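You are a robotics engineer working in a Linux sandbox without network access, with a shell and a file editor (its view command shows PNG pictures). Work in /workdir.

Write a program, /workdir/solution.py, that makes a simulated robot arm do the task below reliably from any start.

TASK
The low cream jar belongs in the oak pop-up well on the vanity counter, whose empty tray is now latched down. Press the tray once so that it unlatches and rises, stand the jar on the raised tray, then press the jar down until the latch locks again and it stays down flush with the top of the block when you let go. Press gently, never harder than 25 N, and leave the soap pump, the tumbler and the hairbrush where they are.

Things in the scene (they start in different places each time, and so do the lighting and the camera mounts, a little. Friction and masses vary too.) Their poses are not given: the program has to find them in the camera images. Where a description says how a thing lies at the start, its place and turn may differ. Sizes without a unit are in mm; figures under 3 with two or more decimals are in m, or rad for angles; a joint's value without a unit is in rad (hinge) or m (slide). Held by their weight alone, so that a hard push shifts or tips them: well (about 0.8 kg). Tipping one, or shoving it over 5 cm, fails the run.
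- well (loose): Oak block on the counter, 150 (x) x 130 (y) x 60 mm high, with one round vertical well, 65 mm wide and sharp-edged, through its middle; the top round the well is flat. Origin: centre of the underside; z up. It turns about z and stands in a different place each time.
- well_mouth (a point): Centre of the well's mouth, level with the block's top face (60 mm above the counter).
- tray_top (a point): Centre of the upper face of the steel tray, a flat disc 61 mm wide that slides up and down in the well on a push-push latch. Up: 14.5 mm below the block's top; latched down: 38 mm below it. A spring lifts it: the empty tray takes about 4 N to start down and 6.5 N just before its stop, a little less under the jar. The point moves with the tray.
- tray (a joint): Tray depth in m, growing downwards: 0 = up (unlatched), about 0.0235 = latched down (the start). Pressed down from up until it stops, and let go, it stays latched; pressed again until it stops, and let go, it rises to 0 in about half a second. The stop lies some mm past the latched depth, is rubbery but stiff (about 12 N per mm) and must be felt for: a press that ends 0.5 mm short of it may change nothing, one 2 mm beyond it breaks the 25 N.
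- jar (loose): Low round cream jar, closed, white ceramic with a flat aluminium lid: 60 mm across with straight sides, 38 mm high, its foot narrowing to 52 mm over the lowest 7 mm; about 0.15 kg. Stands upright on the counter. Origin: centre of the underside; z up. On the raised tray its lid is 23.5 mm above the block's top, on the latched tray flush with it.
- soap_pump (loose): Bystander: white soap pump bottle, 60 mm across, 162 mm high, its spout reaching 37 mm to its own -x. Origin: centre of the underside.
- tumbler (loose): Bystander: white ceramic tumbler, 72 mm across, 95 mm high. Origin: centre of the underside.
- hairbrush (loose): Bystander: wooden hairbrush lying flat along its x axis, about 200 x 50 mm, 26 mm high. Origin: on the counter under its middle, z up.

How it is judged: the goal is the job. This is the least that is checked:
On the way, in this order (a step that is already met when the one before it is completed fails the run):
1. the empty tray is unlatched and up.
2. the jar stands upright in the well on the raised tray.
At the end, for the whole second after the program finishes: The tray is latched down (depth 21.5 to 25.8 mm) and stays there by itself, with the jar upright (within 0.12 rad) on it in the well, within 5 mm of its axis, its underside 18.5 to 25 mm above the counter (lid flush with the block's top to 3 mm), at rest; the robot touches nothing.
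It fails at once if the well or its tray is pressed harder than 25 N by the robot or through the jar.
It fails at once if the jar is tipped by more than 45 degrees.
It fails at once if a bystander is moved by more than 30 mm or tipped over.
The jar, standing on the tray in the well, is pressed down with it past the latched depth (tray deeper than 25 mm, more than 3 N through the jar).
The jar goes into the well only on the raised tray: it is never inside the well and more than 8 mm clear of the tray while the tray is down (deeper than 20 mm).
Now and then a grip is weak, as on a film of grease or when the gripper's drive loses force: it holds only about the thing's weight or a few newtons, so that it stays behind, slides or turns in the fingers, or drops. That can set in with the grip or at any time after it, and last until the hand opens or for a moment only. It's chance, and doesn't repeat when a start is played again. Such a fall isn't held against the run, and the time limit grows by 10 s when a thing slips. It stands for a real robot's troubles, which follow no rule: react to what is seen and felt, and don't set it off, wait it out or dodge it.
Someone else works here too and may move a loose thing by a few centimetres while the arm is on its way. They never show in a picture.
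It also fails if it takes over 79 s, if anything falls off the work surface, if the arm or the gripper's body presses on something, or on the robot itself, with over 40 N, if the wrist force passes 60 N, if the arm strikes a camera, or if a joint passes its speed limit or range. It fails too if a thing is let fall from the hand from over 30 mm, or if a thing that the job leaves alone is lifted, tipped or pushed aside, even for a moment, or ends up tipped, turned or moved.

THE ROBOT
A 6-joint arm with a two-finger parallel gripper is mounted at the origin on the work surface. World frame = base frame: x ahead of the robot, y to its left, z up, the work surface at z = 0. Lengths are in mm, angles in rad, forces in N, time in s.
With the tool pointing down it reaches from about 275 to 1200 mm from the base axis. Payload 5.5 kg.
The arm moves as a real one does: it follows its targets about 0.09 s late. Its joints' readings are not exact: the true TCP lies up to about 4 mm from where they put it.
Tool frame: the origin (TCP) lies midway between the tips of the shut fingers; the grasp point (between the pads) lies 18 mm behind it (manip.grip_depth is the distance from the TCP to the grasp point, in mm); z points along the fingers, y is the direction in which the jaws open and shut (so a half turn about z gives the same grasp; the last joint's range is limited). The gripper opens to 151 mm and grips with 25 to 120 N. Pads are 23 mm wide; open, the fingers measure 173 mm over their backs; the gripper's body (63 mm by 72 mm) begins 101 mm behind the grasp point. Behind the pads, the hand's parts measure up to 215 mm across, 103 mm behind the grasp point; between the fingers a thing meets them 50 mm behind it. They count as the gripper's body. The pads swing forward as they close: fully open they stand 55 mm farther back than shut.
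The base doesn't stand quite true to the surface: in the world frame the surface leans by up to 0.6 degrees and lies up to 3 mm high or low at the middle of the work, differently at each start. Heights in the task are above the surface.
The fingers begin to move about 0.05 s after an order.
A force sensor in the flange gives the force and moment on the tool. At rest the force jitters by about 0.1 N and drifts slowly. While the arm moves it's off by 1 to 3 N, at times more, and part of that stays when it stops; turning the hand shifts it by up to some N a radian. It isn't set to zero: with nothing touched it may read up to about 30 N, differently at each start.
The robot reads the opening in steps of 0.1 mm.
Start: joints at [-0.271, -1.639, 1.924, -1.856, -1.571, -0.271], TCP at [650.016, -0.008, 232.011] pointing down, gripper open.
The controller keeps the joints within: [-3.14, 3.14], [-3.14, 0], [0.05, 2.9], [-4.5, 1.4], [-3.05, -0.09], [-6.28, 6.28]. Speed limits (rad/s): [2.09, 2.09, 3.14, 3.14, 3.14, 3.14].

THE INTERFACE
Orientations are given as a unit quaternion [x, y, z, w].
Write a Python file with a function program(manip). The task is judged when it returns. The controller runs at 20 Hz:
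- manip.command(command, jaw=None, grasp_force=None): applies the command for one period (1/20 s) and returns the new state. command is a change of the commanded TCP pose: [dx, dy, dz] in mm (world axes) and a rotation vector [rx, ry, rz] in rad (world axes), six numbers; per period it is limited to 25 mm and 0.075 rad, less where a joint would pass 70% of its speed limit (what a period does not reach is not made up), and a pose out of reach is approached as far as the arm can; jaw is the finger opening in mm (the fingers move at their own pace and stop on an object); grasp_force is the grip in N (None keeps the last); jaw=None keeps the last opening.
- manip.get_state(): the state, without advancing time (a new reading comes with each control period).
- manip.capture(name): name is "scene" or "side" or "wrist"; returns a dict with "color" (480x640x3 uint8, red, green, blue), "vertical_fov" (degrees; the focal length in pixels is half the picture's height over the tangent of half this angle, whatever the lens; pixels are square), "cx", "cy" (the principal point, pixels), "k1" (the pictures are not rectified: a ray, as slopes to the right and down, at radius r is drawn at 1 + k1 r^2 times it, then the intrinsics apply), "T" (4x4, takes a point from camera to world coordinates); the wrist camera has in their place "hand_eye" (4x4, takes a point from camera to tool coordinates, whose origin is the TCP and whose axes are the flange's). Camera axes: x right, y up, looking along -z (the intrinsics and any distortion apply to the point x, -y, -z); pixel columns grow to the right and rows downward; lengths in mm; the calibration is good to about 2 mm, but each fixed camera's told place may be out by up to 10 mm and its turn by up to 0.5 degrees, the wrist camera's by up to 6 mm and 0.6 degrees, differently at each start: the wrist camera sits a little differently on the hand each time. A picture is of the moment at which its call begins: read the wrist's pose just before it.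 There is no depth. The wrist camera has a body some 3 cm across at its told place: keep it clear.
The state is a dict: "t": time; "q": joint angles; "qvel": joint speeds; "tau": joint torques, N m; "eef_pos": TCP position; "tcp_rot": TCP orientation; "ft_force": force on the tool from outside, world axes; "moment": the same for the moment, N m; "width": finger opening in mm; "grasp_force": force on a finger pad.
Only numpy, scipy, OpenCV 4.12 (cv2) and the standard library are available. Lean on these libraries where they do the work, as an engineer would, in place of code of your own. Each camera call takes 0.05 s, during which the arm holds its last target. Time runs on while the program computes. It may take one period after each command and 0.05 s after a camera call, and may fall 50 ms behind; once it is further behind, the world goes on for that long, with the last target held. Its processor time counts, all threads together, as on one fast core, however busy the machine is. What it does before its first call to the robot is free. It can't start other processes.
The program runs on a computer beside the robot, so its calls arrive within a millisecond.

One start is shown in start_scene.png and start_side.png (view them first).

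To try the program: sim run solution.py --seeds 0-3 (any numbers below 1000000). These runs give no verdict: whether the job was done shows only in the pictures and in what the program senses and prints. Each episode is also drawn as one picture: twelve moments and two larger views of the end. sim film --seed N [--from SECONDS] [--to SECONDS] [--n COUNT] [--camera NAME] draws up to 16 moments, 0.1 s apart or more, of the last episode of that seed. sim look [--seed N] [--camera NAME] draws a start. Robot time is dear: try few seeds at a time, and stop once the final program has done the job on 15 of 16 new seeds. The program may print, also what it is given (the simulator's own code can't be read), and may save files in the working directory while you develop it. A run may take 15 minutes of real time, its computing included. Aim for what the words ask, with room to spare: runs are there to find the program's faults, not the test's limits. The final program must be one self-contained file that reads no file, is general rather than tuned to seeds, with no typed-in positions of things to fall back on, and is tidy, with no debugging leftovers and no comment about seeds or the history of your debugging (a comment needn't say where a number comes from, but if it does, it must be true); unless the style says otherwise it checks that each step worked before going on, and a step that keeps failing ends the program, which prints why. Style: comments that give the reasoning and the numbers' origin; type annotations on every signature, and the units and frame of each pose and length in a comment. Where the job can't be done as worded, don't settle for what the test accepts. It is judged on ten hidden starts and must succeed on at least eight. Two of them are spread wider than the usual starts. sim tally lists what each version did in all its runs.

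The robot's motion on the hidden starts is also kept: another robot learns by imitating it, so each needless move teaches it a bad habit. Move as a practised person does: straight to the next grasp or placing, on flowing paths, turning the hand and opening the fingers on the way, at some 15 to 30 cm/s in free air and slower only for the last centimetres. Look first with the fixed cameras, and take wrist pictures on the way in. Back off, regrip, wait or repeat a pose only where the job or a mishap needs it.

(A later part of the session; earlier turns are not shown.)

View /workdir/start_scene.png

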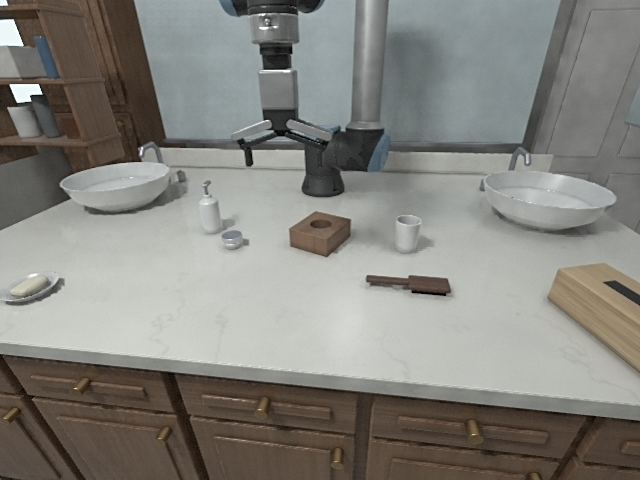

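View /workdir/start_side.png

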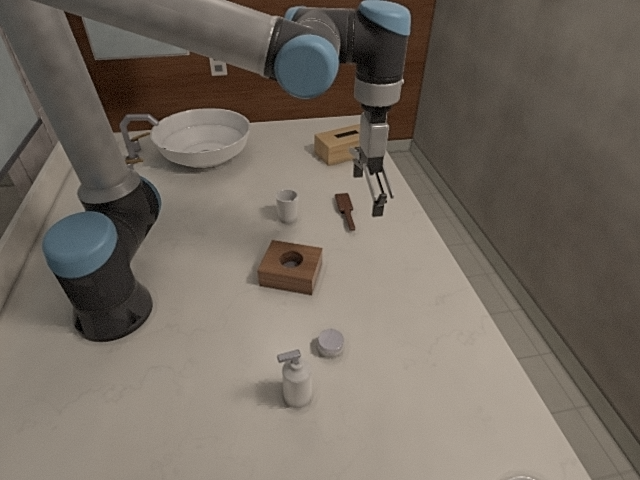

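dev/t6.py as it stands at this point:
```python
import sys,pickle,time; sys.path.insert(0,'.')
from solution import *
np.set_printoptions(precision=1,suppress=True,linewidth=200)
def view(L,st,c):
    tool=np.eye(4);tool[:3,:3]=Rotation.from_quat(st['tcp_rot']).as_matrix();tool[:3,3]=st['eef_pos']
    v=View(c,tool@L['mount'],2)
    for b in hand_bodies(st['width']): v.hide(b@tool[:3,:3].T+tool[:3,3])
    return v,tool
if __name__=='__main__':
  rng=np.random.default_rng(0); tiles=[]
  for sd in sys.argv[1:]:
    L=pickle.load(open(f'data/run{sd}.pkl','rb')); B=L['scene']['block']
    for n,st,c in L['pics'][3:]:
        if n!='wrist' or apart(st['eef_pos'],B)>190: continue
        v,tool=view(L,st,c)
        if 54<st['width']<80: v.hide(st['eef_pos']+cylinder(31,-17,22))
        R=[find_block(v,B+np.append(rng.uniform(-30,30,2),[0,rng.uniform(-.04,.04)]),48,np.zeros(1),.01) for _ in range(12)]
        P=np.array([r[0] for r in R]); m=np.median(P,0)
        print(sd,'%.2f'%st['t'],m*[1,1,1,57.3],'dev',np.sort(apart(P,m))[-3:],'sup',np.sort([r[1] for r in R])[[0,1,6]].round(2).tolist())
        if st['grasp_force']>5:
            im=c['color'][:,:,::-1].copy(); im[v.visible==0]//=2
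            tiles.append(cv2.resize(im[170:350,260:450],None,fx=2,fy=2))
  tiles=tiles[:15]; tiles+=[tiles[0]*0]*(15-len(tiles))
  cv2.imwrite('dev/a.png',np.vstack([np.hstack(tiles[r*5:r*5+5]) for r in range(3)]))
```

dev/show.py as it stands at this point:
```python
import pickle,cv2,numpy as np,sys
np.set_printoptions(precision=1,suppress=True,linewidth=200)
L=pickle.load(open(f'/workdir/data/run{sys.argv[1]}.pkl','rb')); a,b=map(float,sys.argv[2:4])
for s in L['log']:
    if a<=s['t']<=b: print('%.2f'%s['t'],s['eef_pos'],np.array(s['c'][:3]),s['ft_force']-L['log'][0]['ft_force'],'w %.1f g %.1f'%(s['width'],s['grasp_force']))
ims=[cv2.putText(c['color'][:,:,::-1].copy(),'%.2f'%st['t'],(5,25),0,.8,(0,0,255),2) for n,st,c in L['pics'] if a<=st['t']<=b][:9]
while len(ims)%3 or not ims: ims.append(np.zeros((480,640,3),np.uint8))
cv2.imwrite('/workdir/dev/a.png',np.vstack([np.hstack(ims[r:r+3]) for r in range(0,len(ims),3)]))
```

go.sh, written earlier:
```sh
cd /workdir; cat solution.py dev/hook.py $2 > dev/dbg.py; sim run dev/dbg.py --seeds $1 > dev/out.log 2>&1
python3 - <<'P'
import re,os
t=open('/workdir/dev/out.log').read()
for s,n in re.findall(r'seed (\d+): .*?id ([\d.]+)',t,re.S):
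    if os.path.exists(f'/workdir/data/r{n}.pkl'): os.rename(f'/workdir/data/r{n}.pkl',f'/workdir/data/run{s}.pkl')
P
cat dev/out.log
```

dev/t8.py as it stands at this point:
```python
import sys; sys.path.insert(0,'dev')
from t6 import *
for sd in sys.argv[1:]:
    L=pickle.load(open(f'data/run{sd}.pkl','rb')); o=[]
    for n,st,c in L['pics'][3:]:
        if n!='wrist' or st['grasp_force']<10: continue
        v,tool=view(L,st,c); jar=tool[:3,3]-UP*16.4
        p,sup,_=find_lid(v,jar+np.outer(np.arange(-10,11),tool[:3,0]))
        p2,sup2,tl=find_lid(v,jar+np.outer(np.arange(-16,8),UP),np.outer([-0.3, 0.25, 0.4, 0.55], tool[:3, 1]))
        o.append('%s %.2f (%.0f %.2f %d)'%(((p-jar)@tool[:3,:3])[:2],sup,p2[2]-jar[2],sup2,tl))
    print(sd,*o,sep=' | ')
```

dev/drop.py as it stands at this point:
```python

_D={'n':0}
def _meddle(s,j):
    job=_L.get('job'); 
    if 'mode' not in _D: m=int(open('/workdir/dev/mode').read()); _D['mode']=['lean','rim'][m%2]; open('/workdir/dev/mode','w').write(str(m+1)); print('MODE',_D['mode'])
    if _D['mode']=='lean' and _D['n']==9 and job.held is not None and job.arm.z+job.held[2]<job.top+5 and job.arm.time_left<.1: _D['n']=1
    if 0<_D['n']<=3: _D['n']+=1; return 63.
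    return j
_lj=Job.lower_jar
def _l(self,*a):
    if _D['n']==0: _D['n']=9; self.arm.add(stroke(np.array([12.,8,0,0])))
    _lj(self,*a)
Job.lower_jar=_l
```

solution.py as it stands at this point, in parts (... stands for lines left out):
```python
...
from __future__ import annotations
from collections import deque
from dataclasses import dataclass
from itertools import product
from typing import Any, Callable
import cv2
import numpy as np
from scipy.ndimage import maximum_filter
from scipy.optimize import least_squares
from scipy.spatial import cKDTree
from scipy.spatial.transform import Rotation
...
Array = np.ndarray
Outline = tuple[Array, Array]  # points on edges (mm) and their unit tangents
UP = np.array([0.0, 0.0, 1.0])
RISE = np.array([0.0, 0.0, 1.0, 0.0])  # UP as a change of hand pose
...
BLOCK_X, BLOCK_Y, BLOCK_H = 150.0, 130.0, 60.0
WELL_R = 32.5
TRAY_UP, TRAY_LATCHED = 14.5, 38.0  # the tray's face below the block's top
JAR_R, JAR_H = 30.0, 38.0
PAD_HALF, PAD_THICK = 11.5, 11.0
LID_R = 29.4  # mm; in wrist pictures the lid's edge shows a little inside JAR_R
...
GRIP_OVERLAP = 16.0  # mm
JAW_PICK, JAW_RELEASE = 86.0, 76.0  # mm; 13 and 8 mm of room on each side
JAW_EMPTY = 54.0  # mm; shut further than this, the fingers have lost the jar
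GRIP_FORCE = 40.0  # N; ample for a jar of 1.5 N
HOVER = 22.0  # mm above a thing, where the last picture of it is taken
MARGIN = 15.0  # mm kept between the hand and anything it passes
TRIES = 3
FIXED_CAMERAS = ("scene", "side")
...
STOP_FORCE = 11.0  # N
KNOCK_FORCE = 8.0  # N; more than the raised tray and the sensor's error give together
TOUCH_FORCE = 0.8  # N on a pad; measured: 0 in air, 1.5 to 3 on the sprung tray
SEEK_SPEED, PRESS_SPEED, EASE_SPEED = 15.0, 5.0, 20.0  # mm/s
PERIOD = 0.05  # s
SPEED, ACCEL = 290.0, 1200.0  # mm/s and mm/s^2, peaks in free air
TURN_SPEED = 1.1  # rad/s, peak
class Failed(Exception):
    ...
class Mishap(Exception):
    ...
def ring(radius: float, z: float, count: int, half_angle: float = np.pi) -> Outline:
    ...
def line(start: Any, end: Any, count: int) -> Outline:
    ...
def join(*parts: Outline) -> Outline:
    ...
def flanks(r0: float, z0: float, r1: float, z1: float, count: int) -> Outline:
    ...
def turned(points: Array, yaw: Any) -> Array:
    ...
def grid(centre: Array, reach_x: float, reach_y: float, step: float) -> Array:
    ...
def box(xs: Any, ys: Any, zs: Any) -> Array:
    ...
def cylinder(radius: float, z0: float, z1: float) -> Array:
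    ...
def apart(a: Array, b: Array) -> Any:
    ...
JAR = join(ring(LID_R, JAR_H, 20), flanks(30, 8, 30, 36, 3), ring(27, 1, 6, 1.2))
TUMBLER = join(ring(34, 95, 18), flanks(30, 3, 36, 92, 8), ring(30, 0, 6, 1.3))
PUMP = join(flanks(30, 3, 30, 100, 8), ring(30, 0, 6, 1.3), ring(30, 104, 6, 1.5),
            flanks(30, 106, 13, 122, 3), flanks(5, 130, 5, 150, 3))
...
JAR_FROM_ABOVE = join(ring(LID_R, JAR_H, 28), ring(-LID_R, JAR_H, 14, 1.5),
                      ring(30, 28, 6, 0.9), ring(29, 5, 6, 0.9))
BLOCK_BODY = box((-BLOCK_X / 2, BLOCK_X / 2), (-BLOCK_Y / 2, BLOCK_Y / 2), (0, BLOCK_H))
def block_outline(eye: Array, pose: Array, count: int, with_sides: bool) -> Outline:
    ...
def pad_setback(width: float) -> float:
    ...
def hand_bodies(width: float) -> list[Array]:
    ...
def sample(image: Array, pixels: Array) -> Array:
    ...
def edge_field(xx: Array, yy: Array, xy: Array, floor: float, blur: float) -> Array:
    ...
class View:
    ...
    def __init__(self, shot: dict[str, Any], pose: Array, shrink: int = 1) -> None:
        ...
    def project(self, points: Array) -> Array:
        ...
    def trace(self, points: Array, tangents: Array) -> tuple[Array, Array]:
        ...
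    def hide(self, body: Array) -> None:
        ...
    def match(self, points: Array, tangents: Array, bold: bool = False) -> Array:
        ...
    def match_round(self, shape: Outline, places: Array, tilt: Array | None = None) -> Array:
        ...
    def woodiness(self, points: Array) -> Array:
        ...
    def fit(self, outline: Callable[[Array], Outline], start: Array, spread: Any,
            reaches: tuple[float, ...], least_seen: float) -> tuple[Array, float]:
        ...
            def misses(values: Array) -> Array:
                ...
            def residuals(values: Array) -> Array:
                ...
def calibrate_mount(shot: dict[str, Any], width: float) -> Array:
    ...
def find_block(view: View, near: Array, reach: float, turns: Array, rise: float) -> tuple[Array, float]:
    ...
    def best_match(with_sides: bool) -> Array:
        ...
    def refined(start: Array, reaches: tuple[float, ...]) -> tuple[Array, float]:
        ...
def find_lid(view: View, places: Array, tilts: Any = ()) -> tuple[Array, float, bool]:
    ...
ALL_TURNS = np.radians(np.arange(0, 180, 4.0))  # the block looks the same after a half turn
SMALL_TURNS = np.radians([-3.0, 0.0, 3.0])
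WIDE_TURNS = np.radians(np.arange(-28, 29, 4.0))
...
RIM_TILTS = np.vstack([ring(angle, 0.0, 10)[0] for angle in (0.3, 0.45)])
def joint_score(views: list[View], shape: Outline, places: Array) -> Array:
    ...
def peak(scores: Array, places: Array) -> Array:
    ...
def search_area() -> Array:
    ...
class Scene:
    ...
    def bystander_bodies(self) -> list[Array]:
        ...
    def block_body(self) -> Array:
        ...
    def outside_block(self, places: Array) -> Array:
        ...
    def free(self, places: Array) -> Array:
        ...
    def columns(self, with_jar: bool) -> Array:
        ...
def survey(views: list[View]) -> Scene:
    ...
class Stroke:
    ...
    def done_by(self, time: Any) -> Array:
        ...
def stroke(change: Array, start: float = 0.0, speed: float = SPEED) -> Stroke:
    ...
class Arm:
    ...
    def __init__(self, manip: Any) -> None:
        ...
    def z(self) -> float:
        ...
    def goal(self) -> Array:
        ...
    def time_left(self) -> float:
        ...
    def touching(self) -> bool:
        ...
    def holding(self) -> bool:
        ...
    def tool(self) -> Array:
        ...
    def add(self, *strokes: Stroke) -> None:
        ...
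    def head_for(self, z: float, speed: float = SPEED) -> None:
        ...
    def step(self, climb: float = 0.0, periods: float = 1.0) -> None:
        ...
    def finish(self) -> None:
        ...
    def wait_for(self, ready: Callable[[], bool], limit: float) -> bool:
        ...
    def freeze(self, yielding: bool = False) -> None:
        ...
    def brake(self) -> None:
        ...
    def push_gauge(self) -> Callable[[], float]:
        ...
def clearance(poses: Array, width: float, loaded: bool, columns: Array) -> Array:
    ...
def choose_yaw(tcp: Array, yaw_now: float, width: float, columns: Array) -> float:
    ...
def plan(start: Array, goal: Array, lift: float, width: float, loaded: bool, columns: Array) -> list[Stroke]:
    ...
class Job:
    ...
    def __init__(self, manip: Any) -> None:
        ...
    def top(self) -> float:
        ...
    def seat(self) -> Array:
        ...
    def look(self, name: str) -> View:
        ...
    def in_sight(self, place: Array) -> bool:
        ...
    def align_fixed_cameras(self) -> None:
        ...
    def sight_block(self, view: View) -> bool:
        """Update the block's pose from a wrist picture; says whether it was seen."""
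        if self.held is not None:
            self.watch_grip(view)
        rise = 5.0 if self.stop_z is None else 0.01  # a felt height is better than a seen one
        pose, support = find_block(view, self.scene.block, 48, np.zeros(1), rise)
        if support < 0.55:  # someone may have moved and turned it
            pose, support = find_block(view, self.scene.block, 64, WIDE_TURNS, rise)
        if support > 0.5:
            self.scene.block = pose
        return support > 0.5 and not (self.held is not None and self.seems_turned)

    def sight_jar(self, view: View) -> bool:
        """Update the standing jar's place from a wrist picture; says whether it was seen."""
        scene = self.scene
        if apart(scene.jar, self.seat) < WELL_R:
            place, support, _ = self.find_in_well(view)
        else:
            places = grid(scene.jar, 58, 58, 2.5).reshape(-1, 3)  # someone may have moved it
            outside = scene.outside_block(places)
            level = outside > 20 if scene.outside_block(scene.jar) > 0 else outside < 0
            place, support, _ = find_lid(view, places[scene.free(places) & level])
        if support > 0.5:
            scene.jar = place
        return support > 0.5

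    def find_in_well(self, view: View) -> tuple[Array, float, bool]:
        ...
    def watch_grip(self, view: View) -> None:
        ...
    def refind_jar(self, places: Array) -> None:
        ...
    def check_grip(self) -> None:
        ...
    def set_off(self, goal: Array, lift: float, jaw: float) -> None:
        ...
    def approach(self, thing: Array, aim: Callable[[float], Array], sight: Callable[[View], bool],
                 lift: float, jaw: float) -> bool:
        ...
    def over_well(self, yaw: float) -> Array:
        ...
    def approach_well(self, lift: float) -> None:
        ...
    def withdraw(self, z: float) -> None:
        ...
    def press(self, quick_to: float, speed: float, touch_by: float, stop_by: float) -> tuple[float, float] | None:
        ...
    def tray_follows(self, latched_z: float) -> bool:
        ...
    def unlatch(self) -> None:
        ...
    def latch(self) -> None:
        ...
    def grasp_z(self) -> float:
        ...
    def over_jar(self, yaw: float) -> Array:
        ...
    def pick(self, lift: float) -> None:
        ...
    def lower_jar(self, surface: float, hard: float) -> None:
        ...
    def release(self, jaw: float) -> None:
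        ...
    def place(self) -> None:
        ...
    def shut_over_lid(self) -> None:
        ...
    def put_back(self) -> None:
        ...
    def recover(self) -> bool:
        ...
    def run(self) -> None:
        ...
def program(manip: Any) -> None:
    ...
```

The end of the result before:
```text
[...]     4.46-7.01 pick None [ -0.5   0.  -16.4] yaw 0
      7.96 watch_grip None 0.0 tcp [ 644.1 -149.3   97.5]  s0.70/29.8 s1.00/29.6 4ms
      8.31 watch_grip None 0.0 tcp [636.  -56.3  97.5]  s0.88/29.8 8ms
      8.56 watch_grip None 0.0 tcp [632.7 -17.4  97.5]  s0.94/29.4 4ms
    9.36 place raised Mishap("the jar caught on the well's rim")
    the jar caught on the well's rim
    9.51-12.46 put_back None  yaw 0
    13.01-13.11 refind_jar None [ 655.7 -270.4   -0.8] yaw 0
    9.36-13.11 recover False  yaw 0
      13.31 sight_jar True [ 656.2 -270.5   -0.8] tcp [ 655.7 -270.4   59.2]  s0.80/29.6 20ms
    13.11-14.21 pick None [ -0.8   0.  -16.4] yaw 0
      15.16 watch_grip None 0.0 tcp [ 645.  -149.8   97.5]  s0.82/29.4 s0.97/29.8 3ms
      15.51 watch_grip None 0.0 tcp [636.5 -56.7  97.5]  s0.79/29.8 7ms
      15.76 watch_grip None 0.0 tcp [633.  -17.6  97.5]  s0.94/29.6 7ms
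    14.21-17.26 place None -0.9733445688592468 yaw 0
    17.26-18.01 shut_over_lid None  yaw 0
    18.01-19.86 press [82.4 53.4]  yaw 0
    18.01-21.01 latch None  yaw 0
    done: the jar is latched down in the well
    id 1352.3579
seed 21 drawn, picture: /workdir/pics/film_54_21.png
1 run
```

```bash
cd /workdir; export OMP_NUM_THREADS=1; cat > dev/t14.py <<'E'
import sys; sys.path.insert(0,'dev')
from t6 import *
R=[]
for sd in sys.argv[1:]:
    L=pickle.load(open(f'data/run{sd}.pkl','rb')); g=[s for s in L['log'] if s['grasp_force']>20][0]
    J=np.append(g['eef_pos'][:2],L['scene']['block'][2])
    for n,st,c in L['pics'][3:]:
        if n!='wrist' or not(g['t']-2.2<st['t']<g['t']-.1) or st['width']<40: continue
        v,tool=view(L,st,c); P=grid(J+[7,-6,0],58,58,2.5).reshape(-1,3); sc=v.match_round(JAR_FROM_ABOVE,P); d=apart(P,J)
        R.append((sc[d<3].max(),sc[d>10].max(),int(sd),st['t'],g['t']-st['t']))
R=np.array(R); np.set_printoptions(precision=2); print(R[R[:,0].argsort()[:10]]); print(R[R[:,1].argsort()[-5:]]); print(np.sort(R[R[:,4]<1][:,0])[:5])
E
python3 dev/t14.py 0 1 2 3 4 5 6 7 8 9 10 11 12 13 14 15 16 17 18 19 20 21
sed -i 's/job.top+5 and job.arm.time_left<.1/job.top+10/' dev/drop.py; echo 0 > dev/mode; bash dev/go.sh 22 dev/drop.py | grep -v "sight_b\|tray_fol\|approach" | cut -c1-150
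```

```text
[[ 0.39  0.36  5.    5.35  1.5 ]
 [ 0.39  0.4   6.    6.53  1.85]
 [ 0.41  0.38 17.    5.72  1.4 ]
 [ 0.44  0.46 20.    6.12  1.55]
 [ 0.47  0.49  1.    6.02  1.55]
 [ 0.47  0.35 15.    7.46  1.5 ]
 [ 0.5   0.39  3.    5.81  1.5 ]
 [ 0.51  0.43 15.    7.81  1.15]
 [ 0.51  0.46  6.    6.88  1.5 ]
 [ 0.52  0.37 14.    5.97  1.5 ]]
[[ 0.65  0.52  3.    6.41  0.9 ]
 [ 0.69  0.53  3.    6.16  1.15]
 [ 0.82  0.55  2.    5.78  1.4 ]
 [ 0.69  0.56 21.    6.11  0.9 ]
 [ 0.78  0.58 11.    5.92  0.9 ]]
[0.57 0.58 0.59 0.62 0.65]
seed 22: ran (21.59 s, 0.69 s of it while the program computed)
  peaks (forces smoothed over 0.04 s; joint_speed as a share of its limit): {'wrist_N': 21.75, 'joint_speed': 0.36}
  printed:
    MODE lean
    1.84-3.84 press [18.9 13.2]  yaw 0
    0.00-4.44 unlatch None (np.float64(56.87259755521535), array([  85. ,  -20.8, -226.1])) yaw 0
    4.44-4.64 align_fixed_cameras None (array([ 429.7, -230.7,   -3.1]), array([481.7, 334.8,  -3.1]), array([ 631.2, -217.7,   -3.1])) yaw 0
      6.04 sight_jar True [ 427.8 -232.5   -3.1] tcp [ 450.6 -191.6   67.7] .00/-3.1 s0.84/-3.1 s0.85/-3.1 s0.82/30.0 12ms
      6.29 sight_jar True [ 427.5 -232.    -3.1] tcp [ 432.1 -225.8   60.4]  s0.77/29.7 15ms
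    4.64-7.19 pick None [ -0.2   0.  -16.4] yaw 0
      8.09 watch_grip None 0.0 tcp [ 478.  -138.4   95.2]  s0.84/29.7 s0.67/29.9 3ms
      8.44 watch_grip None 0.0 tcp [523.8 -52.9  95.2]  s0.84/29.7 4ms
      8.74 watch_grip None 0.0 tcp [548.4  -6.9  95.1]  s0.97/29.6 6ms
    9.39 place raised Mishap("the jar caught on the well's rim")
    the jar caught on the well's rim
    9.54-11.79 put_back None  yaw 0
    12.29-12.39 refind_jar None [ 428.  -228.3   -3.1] yaw 0
    9.39-12.39 recover False  yaw 0
      12.59 sight_jar True [ 426.1 -229.9   -3.1] tcp [ 428.  -230.4   56.9]  s0.75/29.6 16ms
    12.39-13.49 pick None [ -0.2   0.  -16.4] yaw 0
      14.39 watch_grip None 0.0 tcp [ 477.6 -136.5   95.2]  s0.79/29.7 s0.76/29.9 8ms
      14.74 watch_grip None 0.0 tcp [524.5 -51.4  95.2]  s0.82/29.7 4ms
      15.04 watch_grip None 0.0 tcp [549.8  -6.   95.2]  s0.97/29.8 7ms
    13.49-16.54 place None -1.0502459575746812 yaw 0
    16.54-17.29 shut_over_lid None  yaw 0
    17.29-19.14 press [80.1 51.1]  yaw 0
    17.29-20.29 latch None  yaw 0
    done: the jar is latched down in the well
    id 1360.2385
seed 22 drawn, picture: /workdir/pics/film_55_22.png
1 run
```

```bash
cd /workdir; python3 - <<'E'
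s=open('solution.py').read()
a='''        if support > 0.5:
            scene.jar = place
        return support > 0.5
'''
assert s.count(a)==1
s=s.replace(a,'''        # From afar a finger may half hide it, and a shadow pass for it: ask for more then.
        seen = support > (0.5 if apart(place, self.arm.state["eef_pos"]) < JAR_R else 0.7)
        if seen:
            scene.jar = place
        return seen
''')
open('solution.py','w').write(s)
E
sed -i "s/0<_D\['n'\]<=3: _D\['n'\]+=1; return 63./0<_D['n']<=6: _D['n']+=1; return 86./; s/job.top+10/job.top+16/; s/\[12.,8,0,0\]/[16.,10,0,0]/" dev/drop.py; echo 0 > dev/mode; bash dev/go.sh 23 dev/drop.py | grep -v "sight_b\|tray_fol\|approach" | cut -c1-150; python3 dev/show.py 23 9 14 >/dev/null
```

View /workdir/dev/a.png

```text
seed 23: ran (13.57 s, 0.72 s of it while the program computed)
  peaks (forces smoothed over 0.04 s; joint_speed as a share of its limit): {'wrist_N': 15.38, 'joint_speed': 0.26}; upsets: ['jar was moved 27 mm at 
  printed:
    MODE lean
    1.82-3.87 press [22.8 16.8]  yaw 0
    0.00-4.52 unlatch None (np.float64(60.816389565564265), array([  84.3,  -20.7, -219.3])) yaw 0
    4.52-4.72 align_fixed_cameras None (array([ 632.3, -180.5,    0.8]), array([508.8, 333. ,   0.8]), array([ 456.8, -330. ,    0.8])) yaw 0
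      6.02 sight_jar True [ 650.2 -165.3    0.8] tcp [641.8 -86.9  76.6]  s1.00/0.8 s1.00/0.8 s1.00/0.8 s0.96/29.9 19ms
      6.47 sight_jar True [ 651.5 -163.5    0.8] tcp [ 646.8 -161.8   64.2]  s0.82/29.4 15ms
    4.72-7.37 pick None [  0.    0.  -16.4] yaw 0
      8.32 watch_grip None 0.0 tcp [655.6 -43.4  99.1]  s0.47/29.5 s0.91/29.1 3ms
      8.67 watch_grip None 0.0 tcp [659.5  51.   99.1]  s0.88/29.6 7ms
      8.92 watch_grip None 0.0 tcp [661.4  92.3  99. ]  s0.91/29.8 4ms
    9.37 place raised Mishap('the jar has left the fingers')
    the jar has left the fingers
    9.97-10.07 refind_jar None [664.9 102.8  46.3] yaw 0
    9.37-10.12 recover False  yaw 0
      10.32 sight_jar False [664.9 102.8  46.3] tcp [674.1 108.9 120.8]  s0.33/29.7 s0.33/29.6 39ms
      10.57 sight_jar False [664.9 102.8  46.3] tcp [665.  102.9 110.1]  s0.43/29.3 35ms
      10.82 sight_jar False [664.9 102.8  46.3] tcp [664.8 102.8 106.3]  s0.38/29.7 35ms
      11.07 sight_jar False [664.9 102.8  46.3] tcp [664.9 102.8 106.3]  s0.35/29.4 39ms
      11.32 sight_jar False [664.9 102.8  46.3] tcp [664.9 102.8 106.3]  s0.30/29.4 37ms
      11.57 sight_jar False [664.9 102.8  46.3] tcp [664.9 102.8 106.3]  s0.38/29.7 35ms
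    11.67 pick raised Mishap('no upright jar is where it was expected')
    no upright jar is where it was expected
    12.17 refind_jar raised Failed('no upright jar can be found')
    12.17 recover raised Failed('no upright jar can be found')
    stopped: no upright jar can be found
    id 1350.4982
seed 23 drawn, picture: /workdir/pics/film_56_23.png
1 run
```

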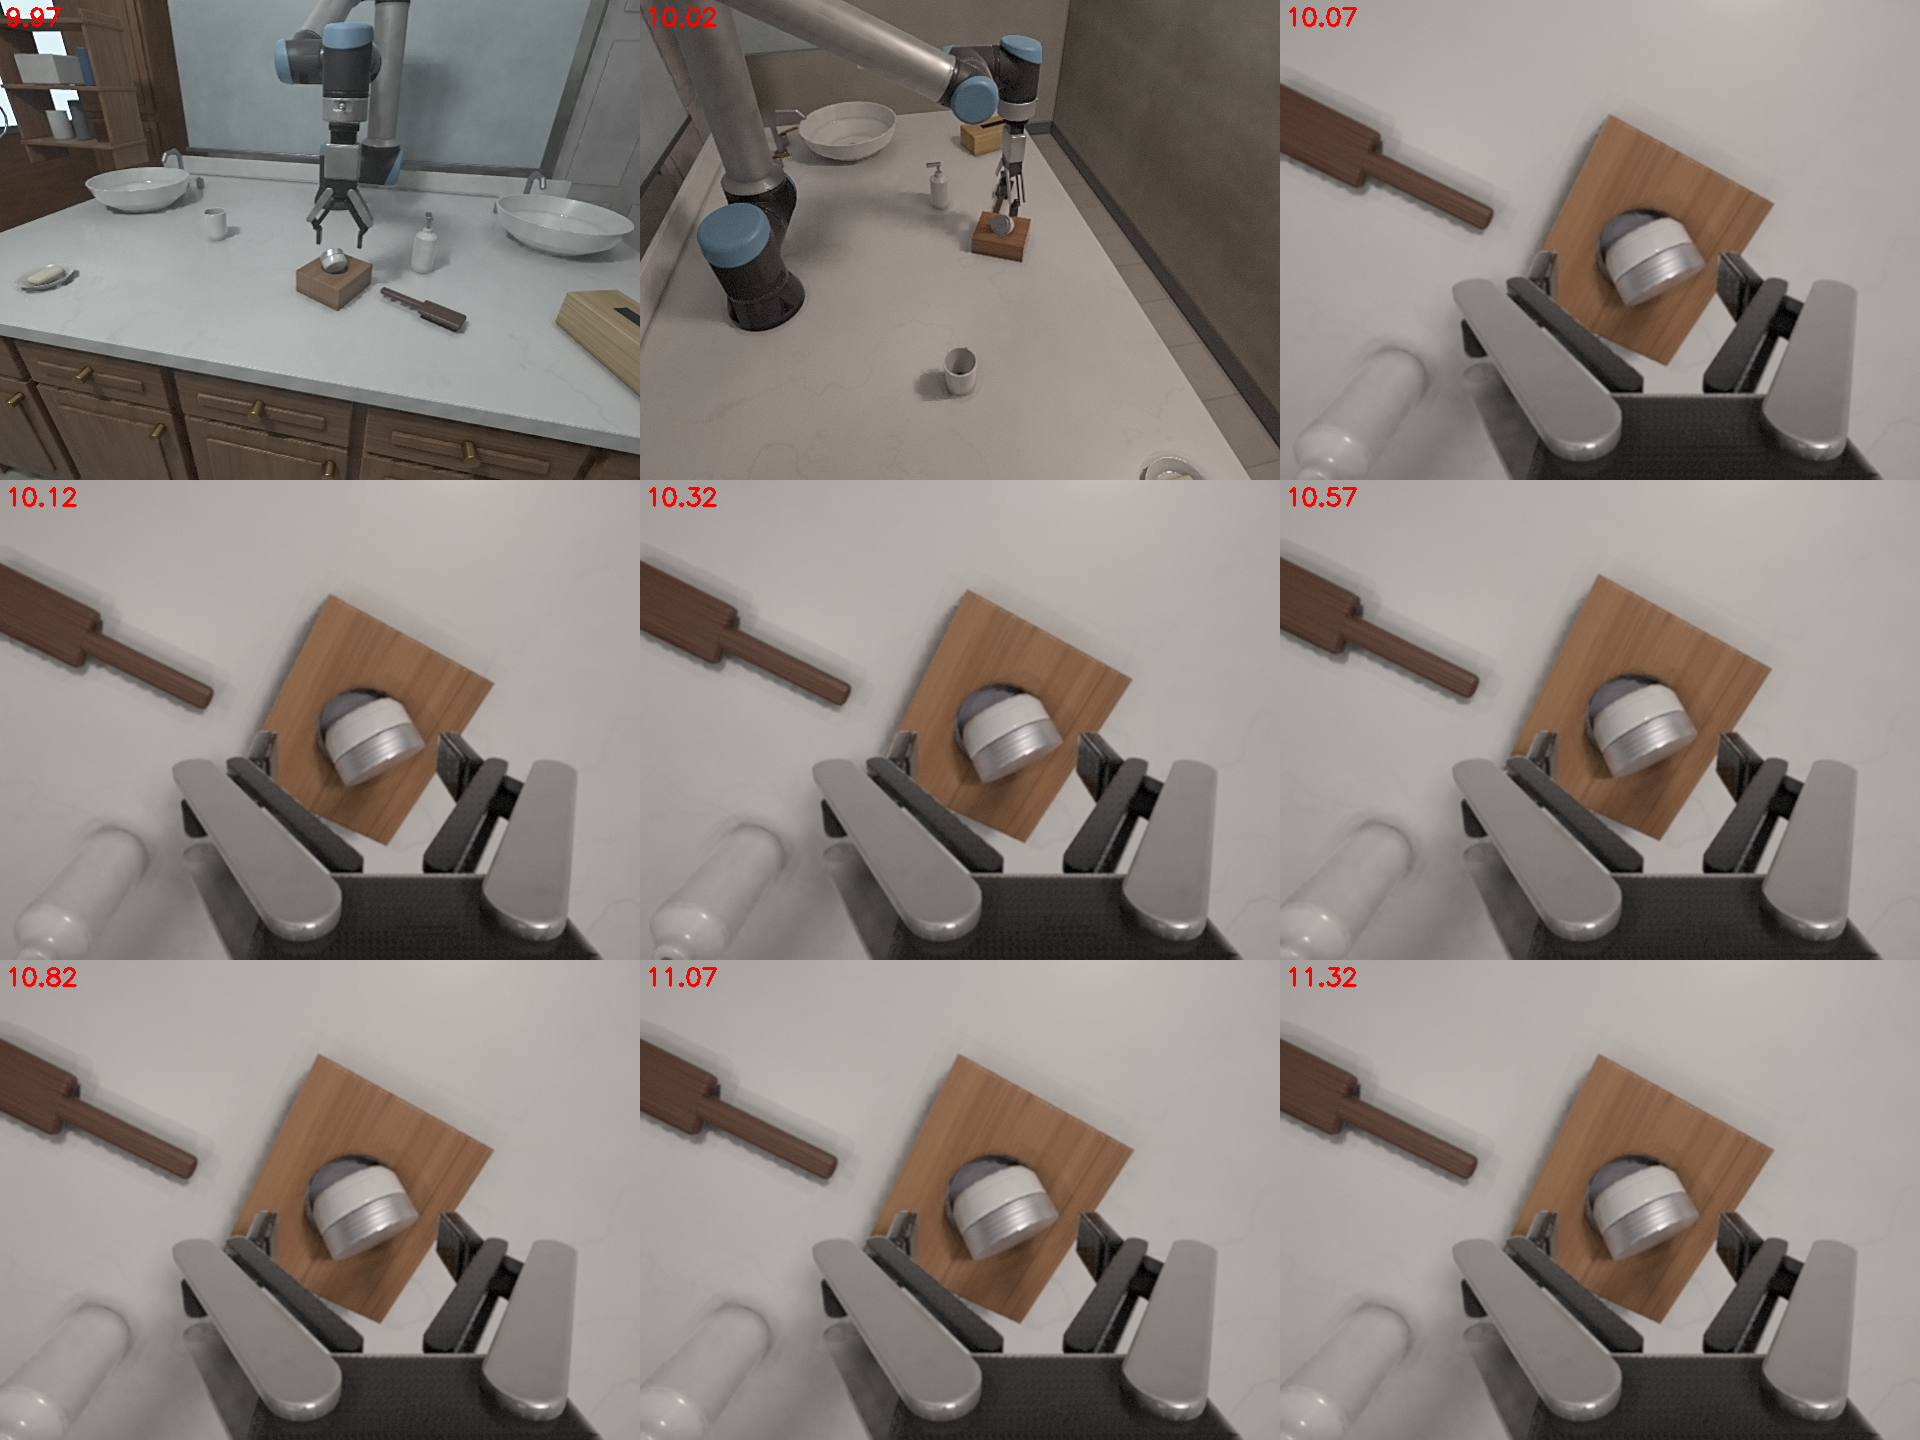

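```bash
cd /workdir; python3 -m pyflakes solution.py 2>&1 | head; awk 'length>115{print FILENAME": "FNR": "length}' solution.py; sed -n '1,/^# -* motion/p' solution.py | sed -n '1,175p'
```

```bash
cd /workdir; sim run solution.py --seeds 100-107
```

```text
"""Unlatch the pop-up well, stand the cream jar on its tray and latch it down again.

The fixed cameras find every thing to about a centimetre. The wrist camera,
calibrated on the finger pads, follows the block and the jar on the way in.
The latch is worked, and checked, by feel.

Units: mm, rad, N, s. Places are in the world (base) frame unless a comment
says otherwise. The tool always points straight down, so a hand pose is
[x, y, z, yaw] of the TCP. A block pose is [x, y, z, yaw] and a jar place is
[x, y, z], both of the centre of the underside.
"""
from __future__ import annotations

from collections import deque
from dataclasses import dataclass
from itertools import product
from typing import Any, Callable

import cv2
import numpy as np
from scipy.ndimage import maximum_filter
from scipy.optimize import least_squares
from scipy.spatial import cKDTree
from scipy.spatial.transform import Rotation

cv2.setNumThreads(1)  # all threads' time counts, so more of them only cost

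Array = np.ndarray
Outline = tuple[Array, Array]  # points on edges (mm) and their unit tangents
UP = np.array([0.0, 0.0, 1.0])
RISE = np.array([0.0, 0.0, 1.0, 0.0])  # UP as a change of hand pose

# Sizes from the task (mm).
BLOCK_X, BLOCK_Y, BLOCK_H = 150.0, 130.0, 60.0
WELL_R = 32.5
TRAY_UP, TRAY_LATCHED = 14.5, 38.0  # the tray's face below the block's top
JAR_R, JAR_H = 30.0, 38.0
PAD_HALF, PAD_THICK = 11.5, 11.0
LID_R = 29.4  # mm; in wrist pictures the lid's edge shows a little inside JAR_R

# Handling. The seated jar stands 23.5 mm proud of the block, so pads that reach
# 16 mm down its side end 7.5 mm above the block.
GRIP_OVERLAP = 16.0  # mm
JAW_PICK, JAW_RELEASE = 86.0, 76.0  # mm; 13 and 8 mm of room on each side
JAW_EMPTY = 54.0  # mm; shut further than this, the fingers have lost the jar
GRIP_FORCE = 40.0  # N; ample for a jar of 1.5 N
HOVER = 22.0  # mm above a thing, where the last picture of it is taken
MARGIN = 15.0  # mm kept between the hand and anything it passes
TRIES = 3
FIXED_CAMERAS = ("scene", "side")

# Pressing. The spring gives at most 6.5 N and the moving sensor errs by up to
# 3 N, so 11 N can only be the stop. At 5 mm/s the arm's lag and one period add
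# 0.7 mm, or at most 8 N at 12 N/mm: still well below 25 N.
STOP_FORCE = 11.0  # N
KNOCK_FORCE = 8.0  # N; more than the raised tray and the sensor's error give together
TOUCH_FORCE = 0.8  # N on a pad; measured: 0 in air, 1.5 to 3 on the sprung tray
SEEK_SPEED, PRESS_SPEED, EASE_SPEED = 15.0, 5.0, 20.0  # mm/s

PERIOD = 0.05  # s
SPEED, ACCEL = 290.0, 1200.0  # mm/s and mm/s^2, peaks in free air
TURN_SPEED = 1.1  # rad/s, peak


class Failed(Exception):
    """A step cannot be done; the message says why."""


class Mishap(Exception):
    """The jar is not where, or not as, it should be; the message says how."""


# ---------------------------------------------------------------- shapes

def ring(radius: float, z: float, count: int, half_angle: float = np.pi) -> Outline:
    """A level circle (mm, own frame), or its arc within half_angle of +x (-x if radius < 0)."""
    a = half_angle * ((np.arange(count) + 0.5) * 2 / count - 1)
    c, s = np.cos(a), np.sin(a)
    return np.stack([radius * c, radius * s, z + 0 * a], -1), np.stack([-s, c, 0 * a], -1)


def line(start: Any, end: Any, count: int) -> Outline:
    """A straight edge between two points (mm, own frame)."""
    span = np.subtract(end, start)
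    points = np.add(start, np.outer((np.arange(count) + 0.5) / count, span))
    return points, np.tile(span / np.linalg.norm(span), (count, 1))


def join(*parts: Outline) -> Outline:
    """Several outlines in one frame as one."""
    return np.vstack([p[0] for p in parts]), np.vstack([p[1] for p in parts])


def flanks(r0: float, z0: float, r1: float, z1: float, count: int) -> Outline:
    """Both sides of a cone seen from +x, between two radii and heights (mm)."""
    return join(*(line((0, s * r0, z0), (0, s * r1, z1), count) for s in (1, -1)))


def turned(points: Array, yaw: Any) -> Array:
    """Points (n, 3) turned about z; m yaws give (m, n, 3)."""
    c, s = np.cos(yaw)[..., None], np.sin(yaw)[..., None]
    x, y, z = points.T
    return np.stack([c * x - s * y, s * x + c * y, z + 0 * c], -1)


def grid(centre: Array, reach_x: float, reach_y: float, step: float) -> Array:
    """Level grid of places (rows, columns, 3) about centre, all in mm."""
    nx, ny = int(reach_x / step), int(reach_y / step)
    x, y = np.mgrid[-nx:nx + 1, -ny:ny + 1] * step
    return centre[:3] + np.stack([x, y, 0 * x], -1)


def box(xs: Any, ys: Any, zs: Any) -> Array:
    """All corners made of the given coordinates (mm)."""
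    return np.array(list(product(xs, ys, zs)), float)


def cylinder(radius: float, z0: float, z1: float) -> Array:
    """Points round both rims of an upright cylinder (mm, own frame)."""
    return np.vstack([ring(radius, z, 12)[0] for z in (z0, z1)])


def apart(a: Array, b: Array) -> Any:
    """Horizontal distance (mm) between places or poses."""
    return np.hypot(a[..., 0] - b[..., 0], a[..., 1] - b[..., 1])


# Round things as a camera on their +x side sees them (mm, own frame). Sizes
# that the task does not give were read off the pictures.
JAR = join(ring(LID_R, JAR_H, 20), flanks(30, 8, 30, 36, 3), ring(27, 1, 6, 1.2))
TUMBLER = join(ring(34, 95, 18), flanks(30, 3, 36, 92, 8), ring(30, 0, 6, 1.3))
PUMP = join(flanks(30, 3, 30, 100, 8), ring(30, 0, 6, 1.3), ring(30, 104, 6, 1.5),
            flanks(30, 106, 13, 122, 3), flanks(5, 130, 5, 150, 3))
# From above, the jar's near side shows several arcs that could pass for the lid's edge.
# So they are in the outline too, and the far edge, which has no double, counts twice.
JAR_FROM_ABOVE = join(ring(LID_R, JAR_H, 28), ring(-LID_R, JAR_H, 14, 1.5),
                      ring(30, 28, 6, 0.9), ring(29, 5, 6, 0.9))
BLOCK_BODY = box((-BLOCK_X / 2, BLOCK_X / 2), (-BLOCK_Y / 2, BLOCK_Y / 2), (0, BLOCK_H))


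def block_outline(eye: Array, pose: Array, count: int, with_sides: bool) -> Outline:
    """The edges (mm, block frame) of the block at pose that show from eye (mm, world)."""
    eye = turned((eye - pose[:3])[None], -pose[3])[0]
    corners = np.array([[1, 1, 0], [-1, 1, 0], [-1, -1, 0], [1, -1, 0]]) * [BLOCK_X / 2, BLOCK_Y / 2, 0]
    middles = (corners + np.roll(corners, 1, axis=0)) / 2
    # A side seen at under 0.15 rad mirrors the counter and shows no edge against it.
    facing = ((eye - middles) * middles).sum(1) / np.linalg.norm(middles, axis=1) > 0.15 * eye[2]
    facing &= with_sides
    top = UP * BLOCK_H
    parts = [ring(WELL_R, BLOCK_H, 2 * count)]
    for i in range(4):
        a, b = corners[i - 1], corners[i]
        parts.append(line(a + top, b + top, count))
        if facing[i]:
            parts.append(line(a, b, count))
        if facing[i] != facing[i - 1]:
            parts.append(line(a, a + top, count // 3))
    return join(*parts)


def pad_setback(width: float) -> float:
    """How far (mm) the fingertips stand behind the TCP at an opening (mm).

    They swing on an arc; a radius of 79.3 mm gives the stated 55 mm when fully open.
    """
    return 79.3 - float(np.sqrt(79.3 ** 2 - (width / 2) ** 2))


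def hand_bodies(width: float) -> list[Array]:
    """Convex hulls (mm, tool frame) of the hand's parts, fitted to their outline in wrist pictures."""
    half, tip = width / 2, -pad_setback(width)
    bodies = [box((-16, 16), (-36, 36), (-134, -170))]
    for s in (1, -1):
        bodies.append(box((-PAD_HALF, PAD_HALF), (s * half, s * (half + PAD_THICK)), (tip, tip - 50)))
        # The links from the pad to the body: a thin inner pair and a wide outer pair.
```

```text
seed 100: ran (16.67 s, 0.62 s of it while the program computed)
  peaks (forces smoothed over 0.04 s; joint_speed as a share of its limit): {'wrist_N': 13.77, 'joint_speed': 0.32}
  printed:
    done: the jar is latched down in the well
seed 101: ran (15.08 s, 0.78 s of it while the program computed)
  peaks (forces smoothed over 0.04 s; joint_speed as a share of its limit): {'wrist_N': 13.48, 'joint_speed': 0.22}
  printed:
    done: the jar is latched down in the well
seed 102: ran (18.4 s, 0.75 s of it while the program computed)
  peaks (forces smoothed over 0.04 s; joint_speed as a share of its limit): {'wrist_N': 13.68, 'joint_speed': 0.34}; upsets: ['jar was moved 26 mm at 7.0 s']
  printed:
    done: the jar is latched down in the well
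seed 103: ran (15.22 s, 0.67 s of it while the program computed)
  peaks (forces smoothed over 0.04 s; joint_speed as a share of its limit): {'wrist_N': 13.78, 'joint_speed': 0.23}; upsets: ['jar was moved 18 mm at 2.1 s']
  printed:
    done: the jar is latched down in the well
seed 104: ran (17.18 s, 0.63 s of it while the program computed)
  peaks (forces smoothed over 0.04 s; joint_speed as a share of its limit): {'wrist_N': 13.48, 'joint_speed': 0.27}
  printed:
    done: the jar is latched down in the well
seed 105: ran (17.29 s, 0.59 s of it while the program computed)
  peaks (forces smoothed over 0.04 s; joint_speed as a share of its limit): {'wrist_N': 15.04, 'joint_speed': 0.28}; upsets: ['jar was moved 29 mm at 6.5 s']
  printed:
    done: the jar is latched down in the well
seed 106: ran (16.66 s, 0.71 s of it while the program computed)
  peaks (forces smoothed over 0.04 s; joint_speed as a share of its limit): {'wrist_N': 13.71, 'joint_speed': 0.29}
  printed:
    done: the jar is latched down in the well
seed 107: ran (14.9 s, 0.65 s of it while the program computed)
  peaks (forces smoothed over 0.04 s; joint_speed as a share of its limit): {'wrist_N': 14.21, 'joint_speed': 0.31}
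  printed:
    done: the jar is latched down in the well
seed 100 drawn, picture: /workdir/pics/film_64_100.png
seed 101 drawn, picture: /workdir/pics/film_64_101.png
seed 102 drawn, picture: /workdir/pics/film_64_102.png
seed 103 drawn, picture: /workdir/pics/film_64_103.png
seed 104 drawn, picture: /workdir/pics/film_64_104.png
seed 105 drawn, picture: /workdir/pics/film_64_105.png
seed 106 drawn, picture: /workdir/pics/film_64_106.png
seed 107 drawn, picture: /workdir/pics/film_64_107.png
8 run
```

```bash
cd /workdir; sim run solution.py --seeds 108-115 | grep -v drawn; python3 - <<'E'
import cv2,glob,numpy as np
T=[]
for s in range(100,116):
    im=cv2.imread(glob.glob(f'/workdir/pics/film_*_{s}.png')[0]); b=im[675:]
    T.append(cv2.putText(np.hstack([b[90:330,180:440],cv2.resize(b[90:430,720:1090],(261,240))]),str(s),(5,20),0,.7,(0,0,255),2))
cv2.imwrite('/workdir/dev/a.png',np.vstack([np.hstack(T[r*4:r*4+4]) for r in range(4)]))
E
sim tally | tail -8
```

View /workdir/dev/a.png

```text
seed 108: ran (15.77 s, 0.78 s of it while the program computed)
  peaks (forces smoothed over 0.04 s; joint_speed as a share of its limit): {'wrist_N': 13.45, 'joint_speed': 0.24}; upsets: ['jar was moved 27 mm at 5.4 s']
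  printed:
    done: the jar is latched down in the well
seed 109: ran (16.74 s, 0.79 s of it while the program computed)
  peaks (forces smoothed over 0.04 s; joint_speed as a share of its limit): {'wrist_N': 13.32, 'joint_speed': 0.24}
  printed:
    done: the jar is latched down in the well
seed 110: ran (16.63 s, 0.78 s of it while the program computed)
  peaks (forces smoothed over 0.04 s; joint_speed as a share of its limit): {'wrist_N': 15.17, 'joint_speed': 0.37}
  printed:
    done: the jar is latched down in the well
seed 111: ran (17.76 s, 0.66 s of it while the program computed)
  peaks (forces smoothed over 0.04 s; joint_speed as a share of its limit): {'wrist_N': 15.05, 'joint_speed': 0.29}
  printed:
    done: the jar is latched down in the well
seed 112: ran (17.36 s, 0.56 s of it while the program computed)
  peaks (forces smoothed over 0.04 s; joint_speed as a share of its limit): {'wrist_N': 13.94, 'joint_speed': 0.33}
  printed:
    done: the jar is latched down in the well
seed 113: ran (14.46 s, 0.61 s of it while the program computed)
  peaks (forces smoothed over 0.04 s; joint_speed as a share of its limit): {'wrist_N': 13.6, 'joint_speed': 0.2}
  printed:
    done: the jar is latched down in the well
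seed 114: ran (18.89 s, 0.64 s of it while the program computed)
  peaks (forces smoothed over 0.04 s; joint_speed as a share of its limit): {'wrist_N': 12.61, 'joint_speed': 0.26}
  printed:
    done: the jar is latched down in the well
seed 115: ran (17.89 s, 0.64 s of it while the program computed)
  peaks (forces smoothed over 0.04 s; joint_speed as a share of its limit): {'wrist_N': 13.87, 'joint_speed': 0.29}
  printed:
    the jar has left the fingers
    done: the jar is latched down in the well
8 run
version 6, dev/dbg.py: 4 runs, on seeds 0,2-3,5; peak wrist force 14 N, highest fall 16 mm, largest shift of a thing to be left alone 0 mm
version 7, dev/dbg.py: 5 runs, on seeds 6,8,10,12,14; peak wrist force 38 N, highest fall 0 mm, largest shift of a thing to be left alone 0 mm
version 8, dev/dbg.py: 5 runs, on seeds 4,7,9,11,13; peak wrist force 16 N, highest fall 46 mm, largest shift of a thing to be left alone 0 mm
version 9, dev/dbg.py: 5 runs, on seeds 15-19; peak wrist force 18 N, highest fall 50 mm, largest shift of a thing to be left alone 0 mm
version 10, dev/dbg.py: 2 runs, on seeds 20-21; peak wrist force 16 N, highest fall 2 mm, largest shift of a thing to be left alone 0 mm
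version 11, dev/dbg.py: 1 runs, on seeds 22; peak wrist force 22 N, highest fall 2 mm, largest shift of a thing to be left alone 0 mm
version 12, dev/dbg.py: 1 runs, on seeds 23; peak wrist force 15 N, highest fall 4 mm, largest shift of a thing to be left alone 0 mm
version 13, solution.py as it stands: 16 runs, on seeds 100-115; peak wrist force 15 N, highest fall 17 mm, largest shift of a thing to be left alone 0 mm
```

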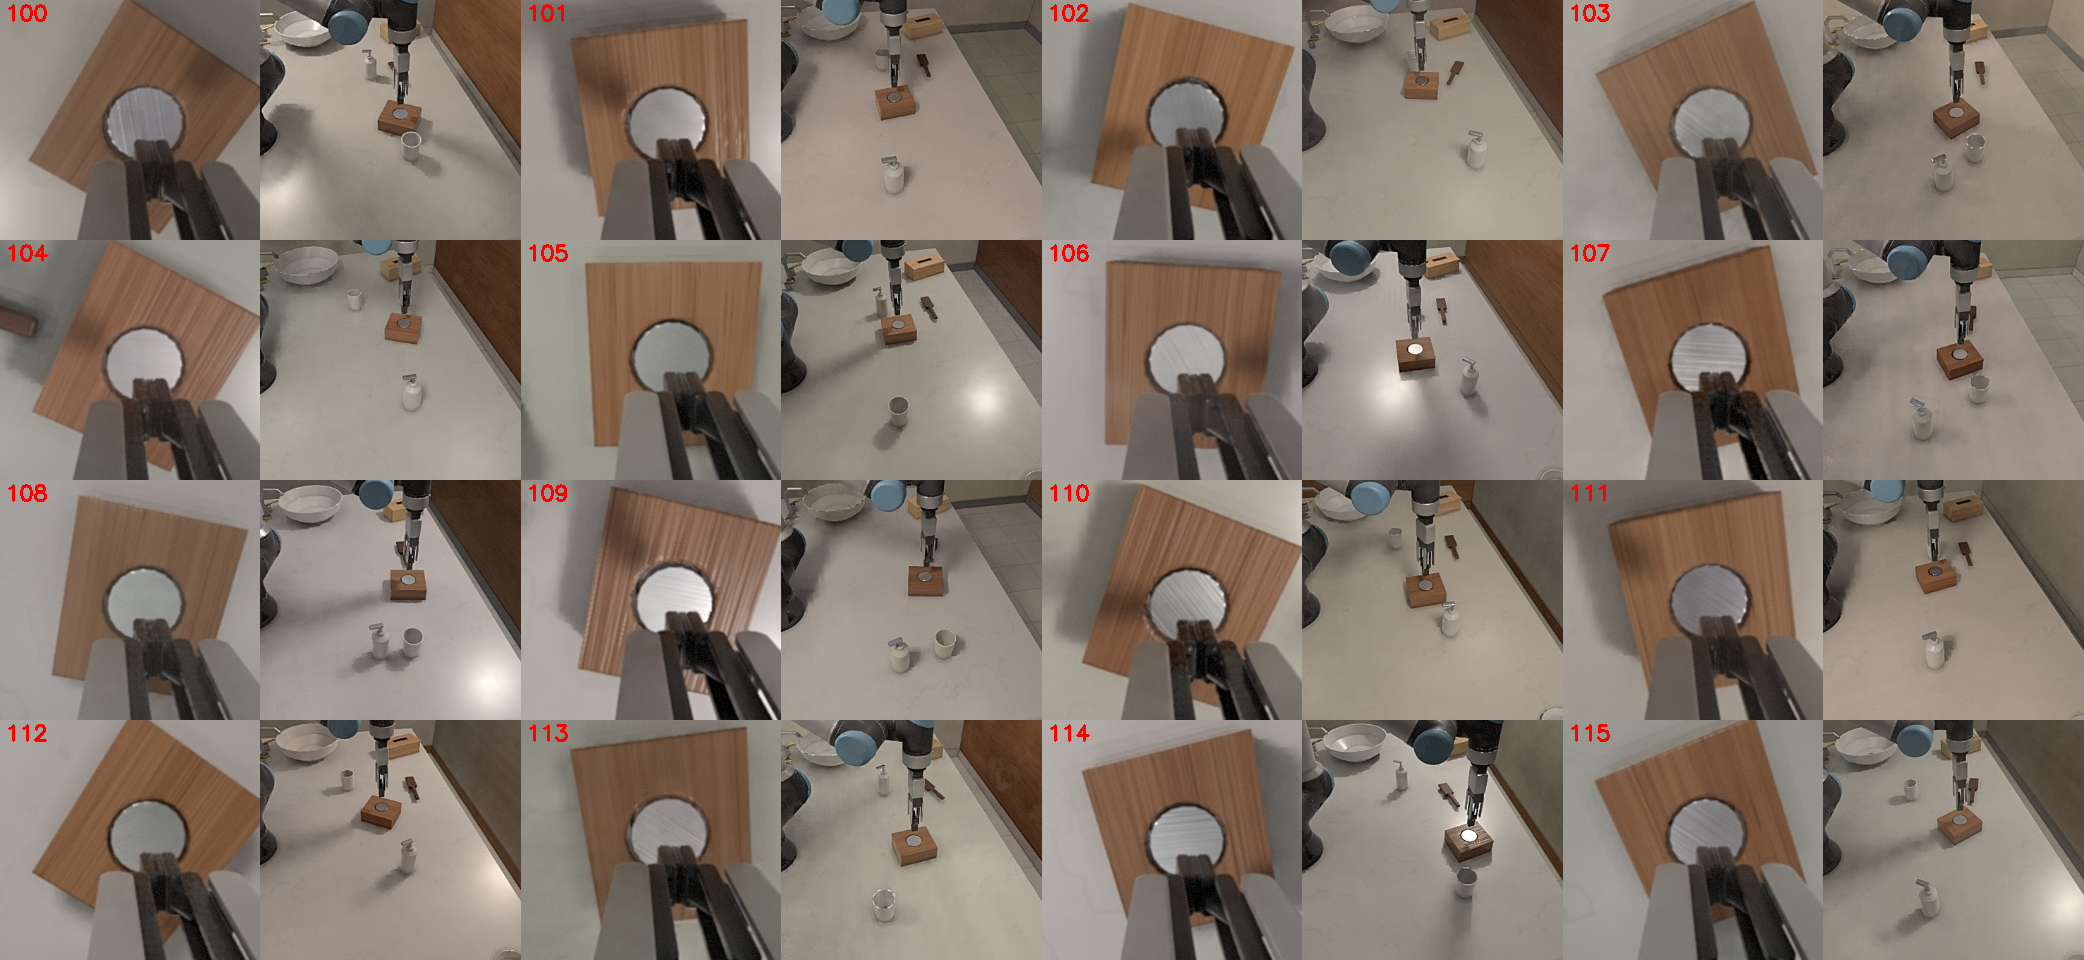

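```bash
cd /workdir; sim tally | head -7; sim film --seed 115 --from 6.6 --to 9.6 --n 16 --camera wrist; cp $(ls -t pics/part_*115.png | head -1) dev/a.png
```

View /workdir/dev/a.png

```text
versions 1-1: 1 runs
version 2, dev/grab.py: 15 runs, on seeds 1-15; peak wrist force 0 N, highest fall 0 mm, largest shift of a thing to be left alone 0 mm
version 3, dev/grab.py: 14 runs, on seeds 1-14; peak wrist force 0 N, highest fall 0 mm, largest shift of a thing to be left alone 0 mm
version 4, dev/explore.py: 1 runs, on seeds 0; peak wrist force 15 N, highest fall 0 mm, largest shift of a thing to be left alone 0 mm
version 5, dev/dbg.py: 2 runs, on seeds 0-1; peak wrist force 16 N, highest fall 16 mm, largest shift of a thing to be left alone 0 mm
version 6, dev/dbg.py: 4 runs, on seeds 0,2-3,5; peak wrist force 14 N, highest fall 16 mm, largest shift of a thing to be left alone 0 mm
version 7, dev/dbg.py: 5 runs, on seeds 6,8,10,12,14; peak wrist force 38 N, highest fall 0 mm, largest shift of a thing to be left alone 0 mm
picture: /workdir/pics/part_2_115.png
```

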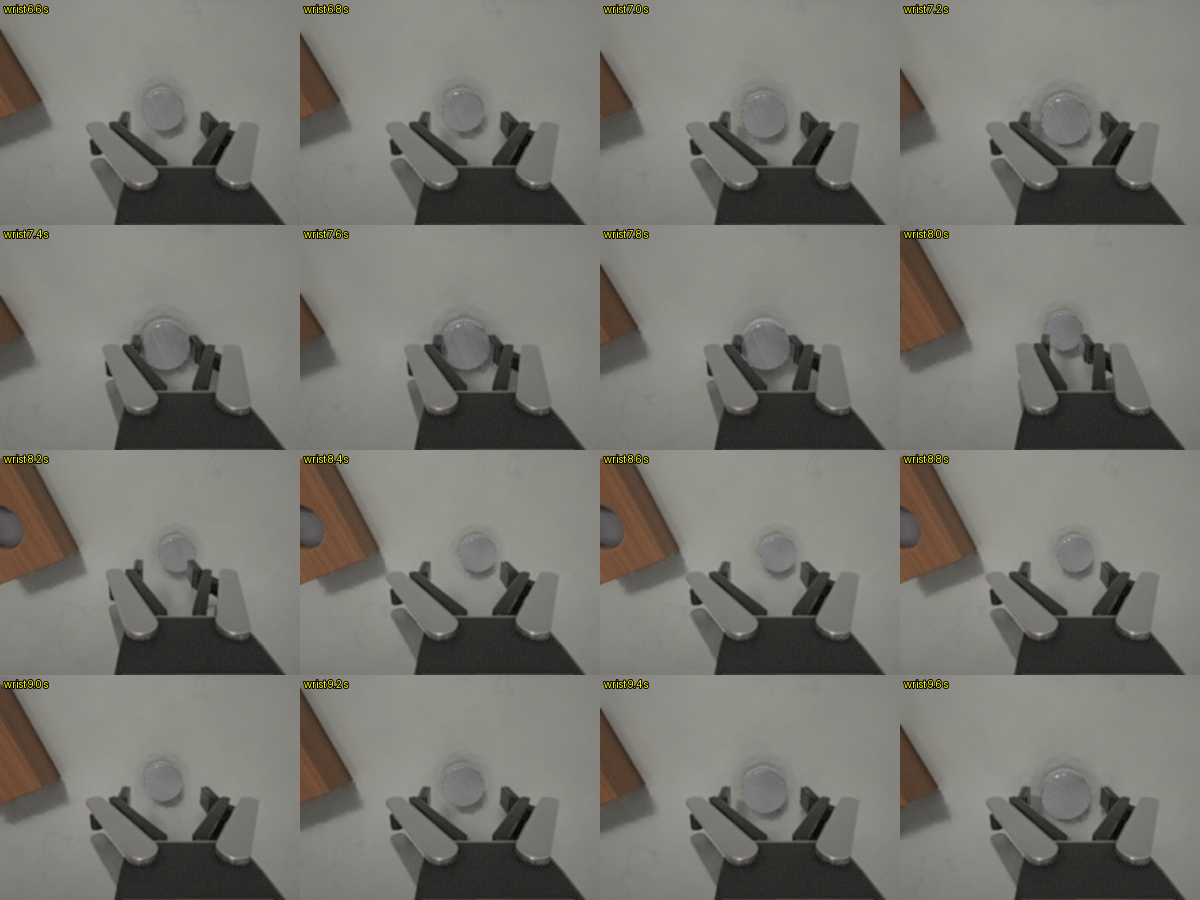

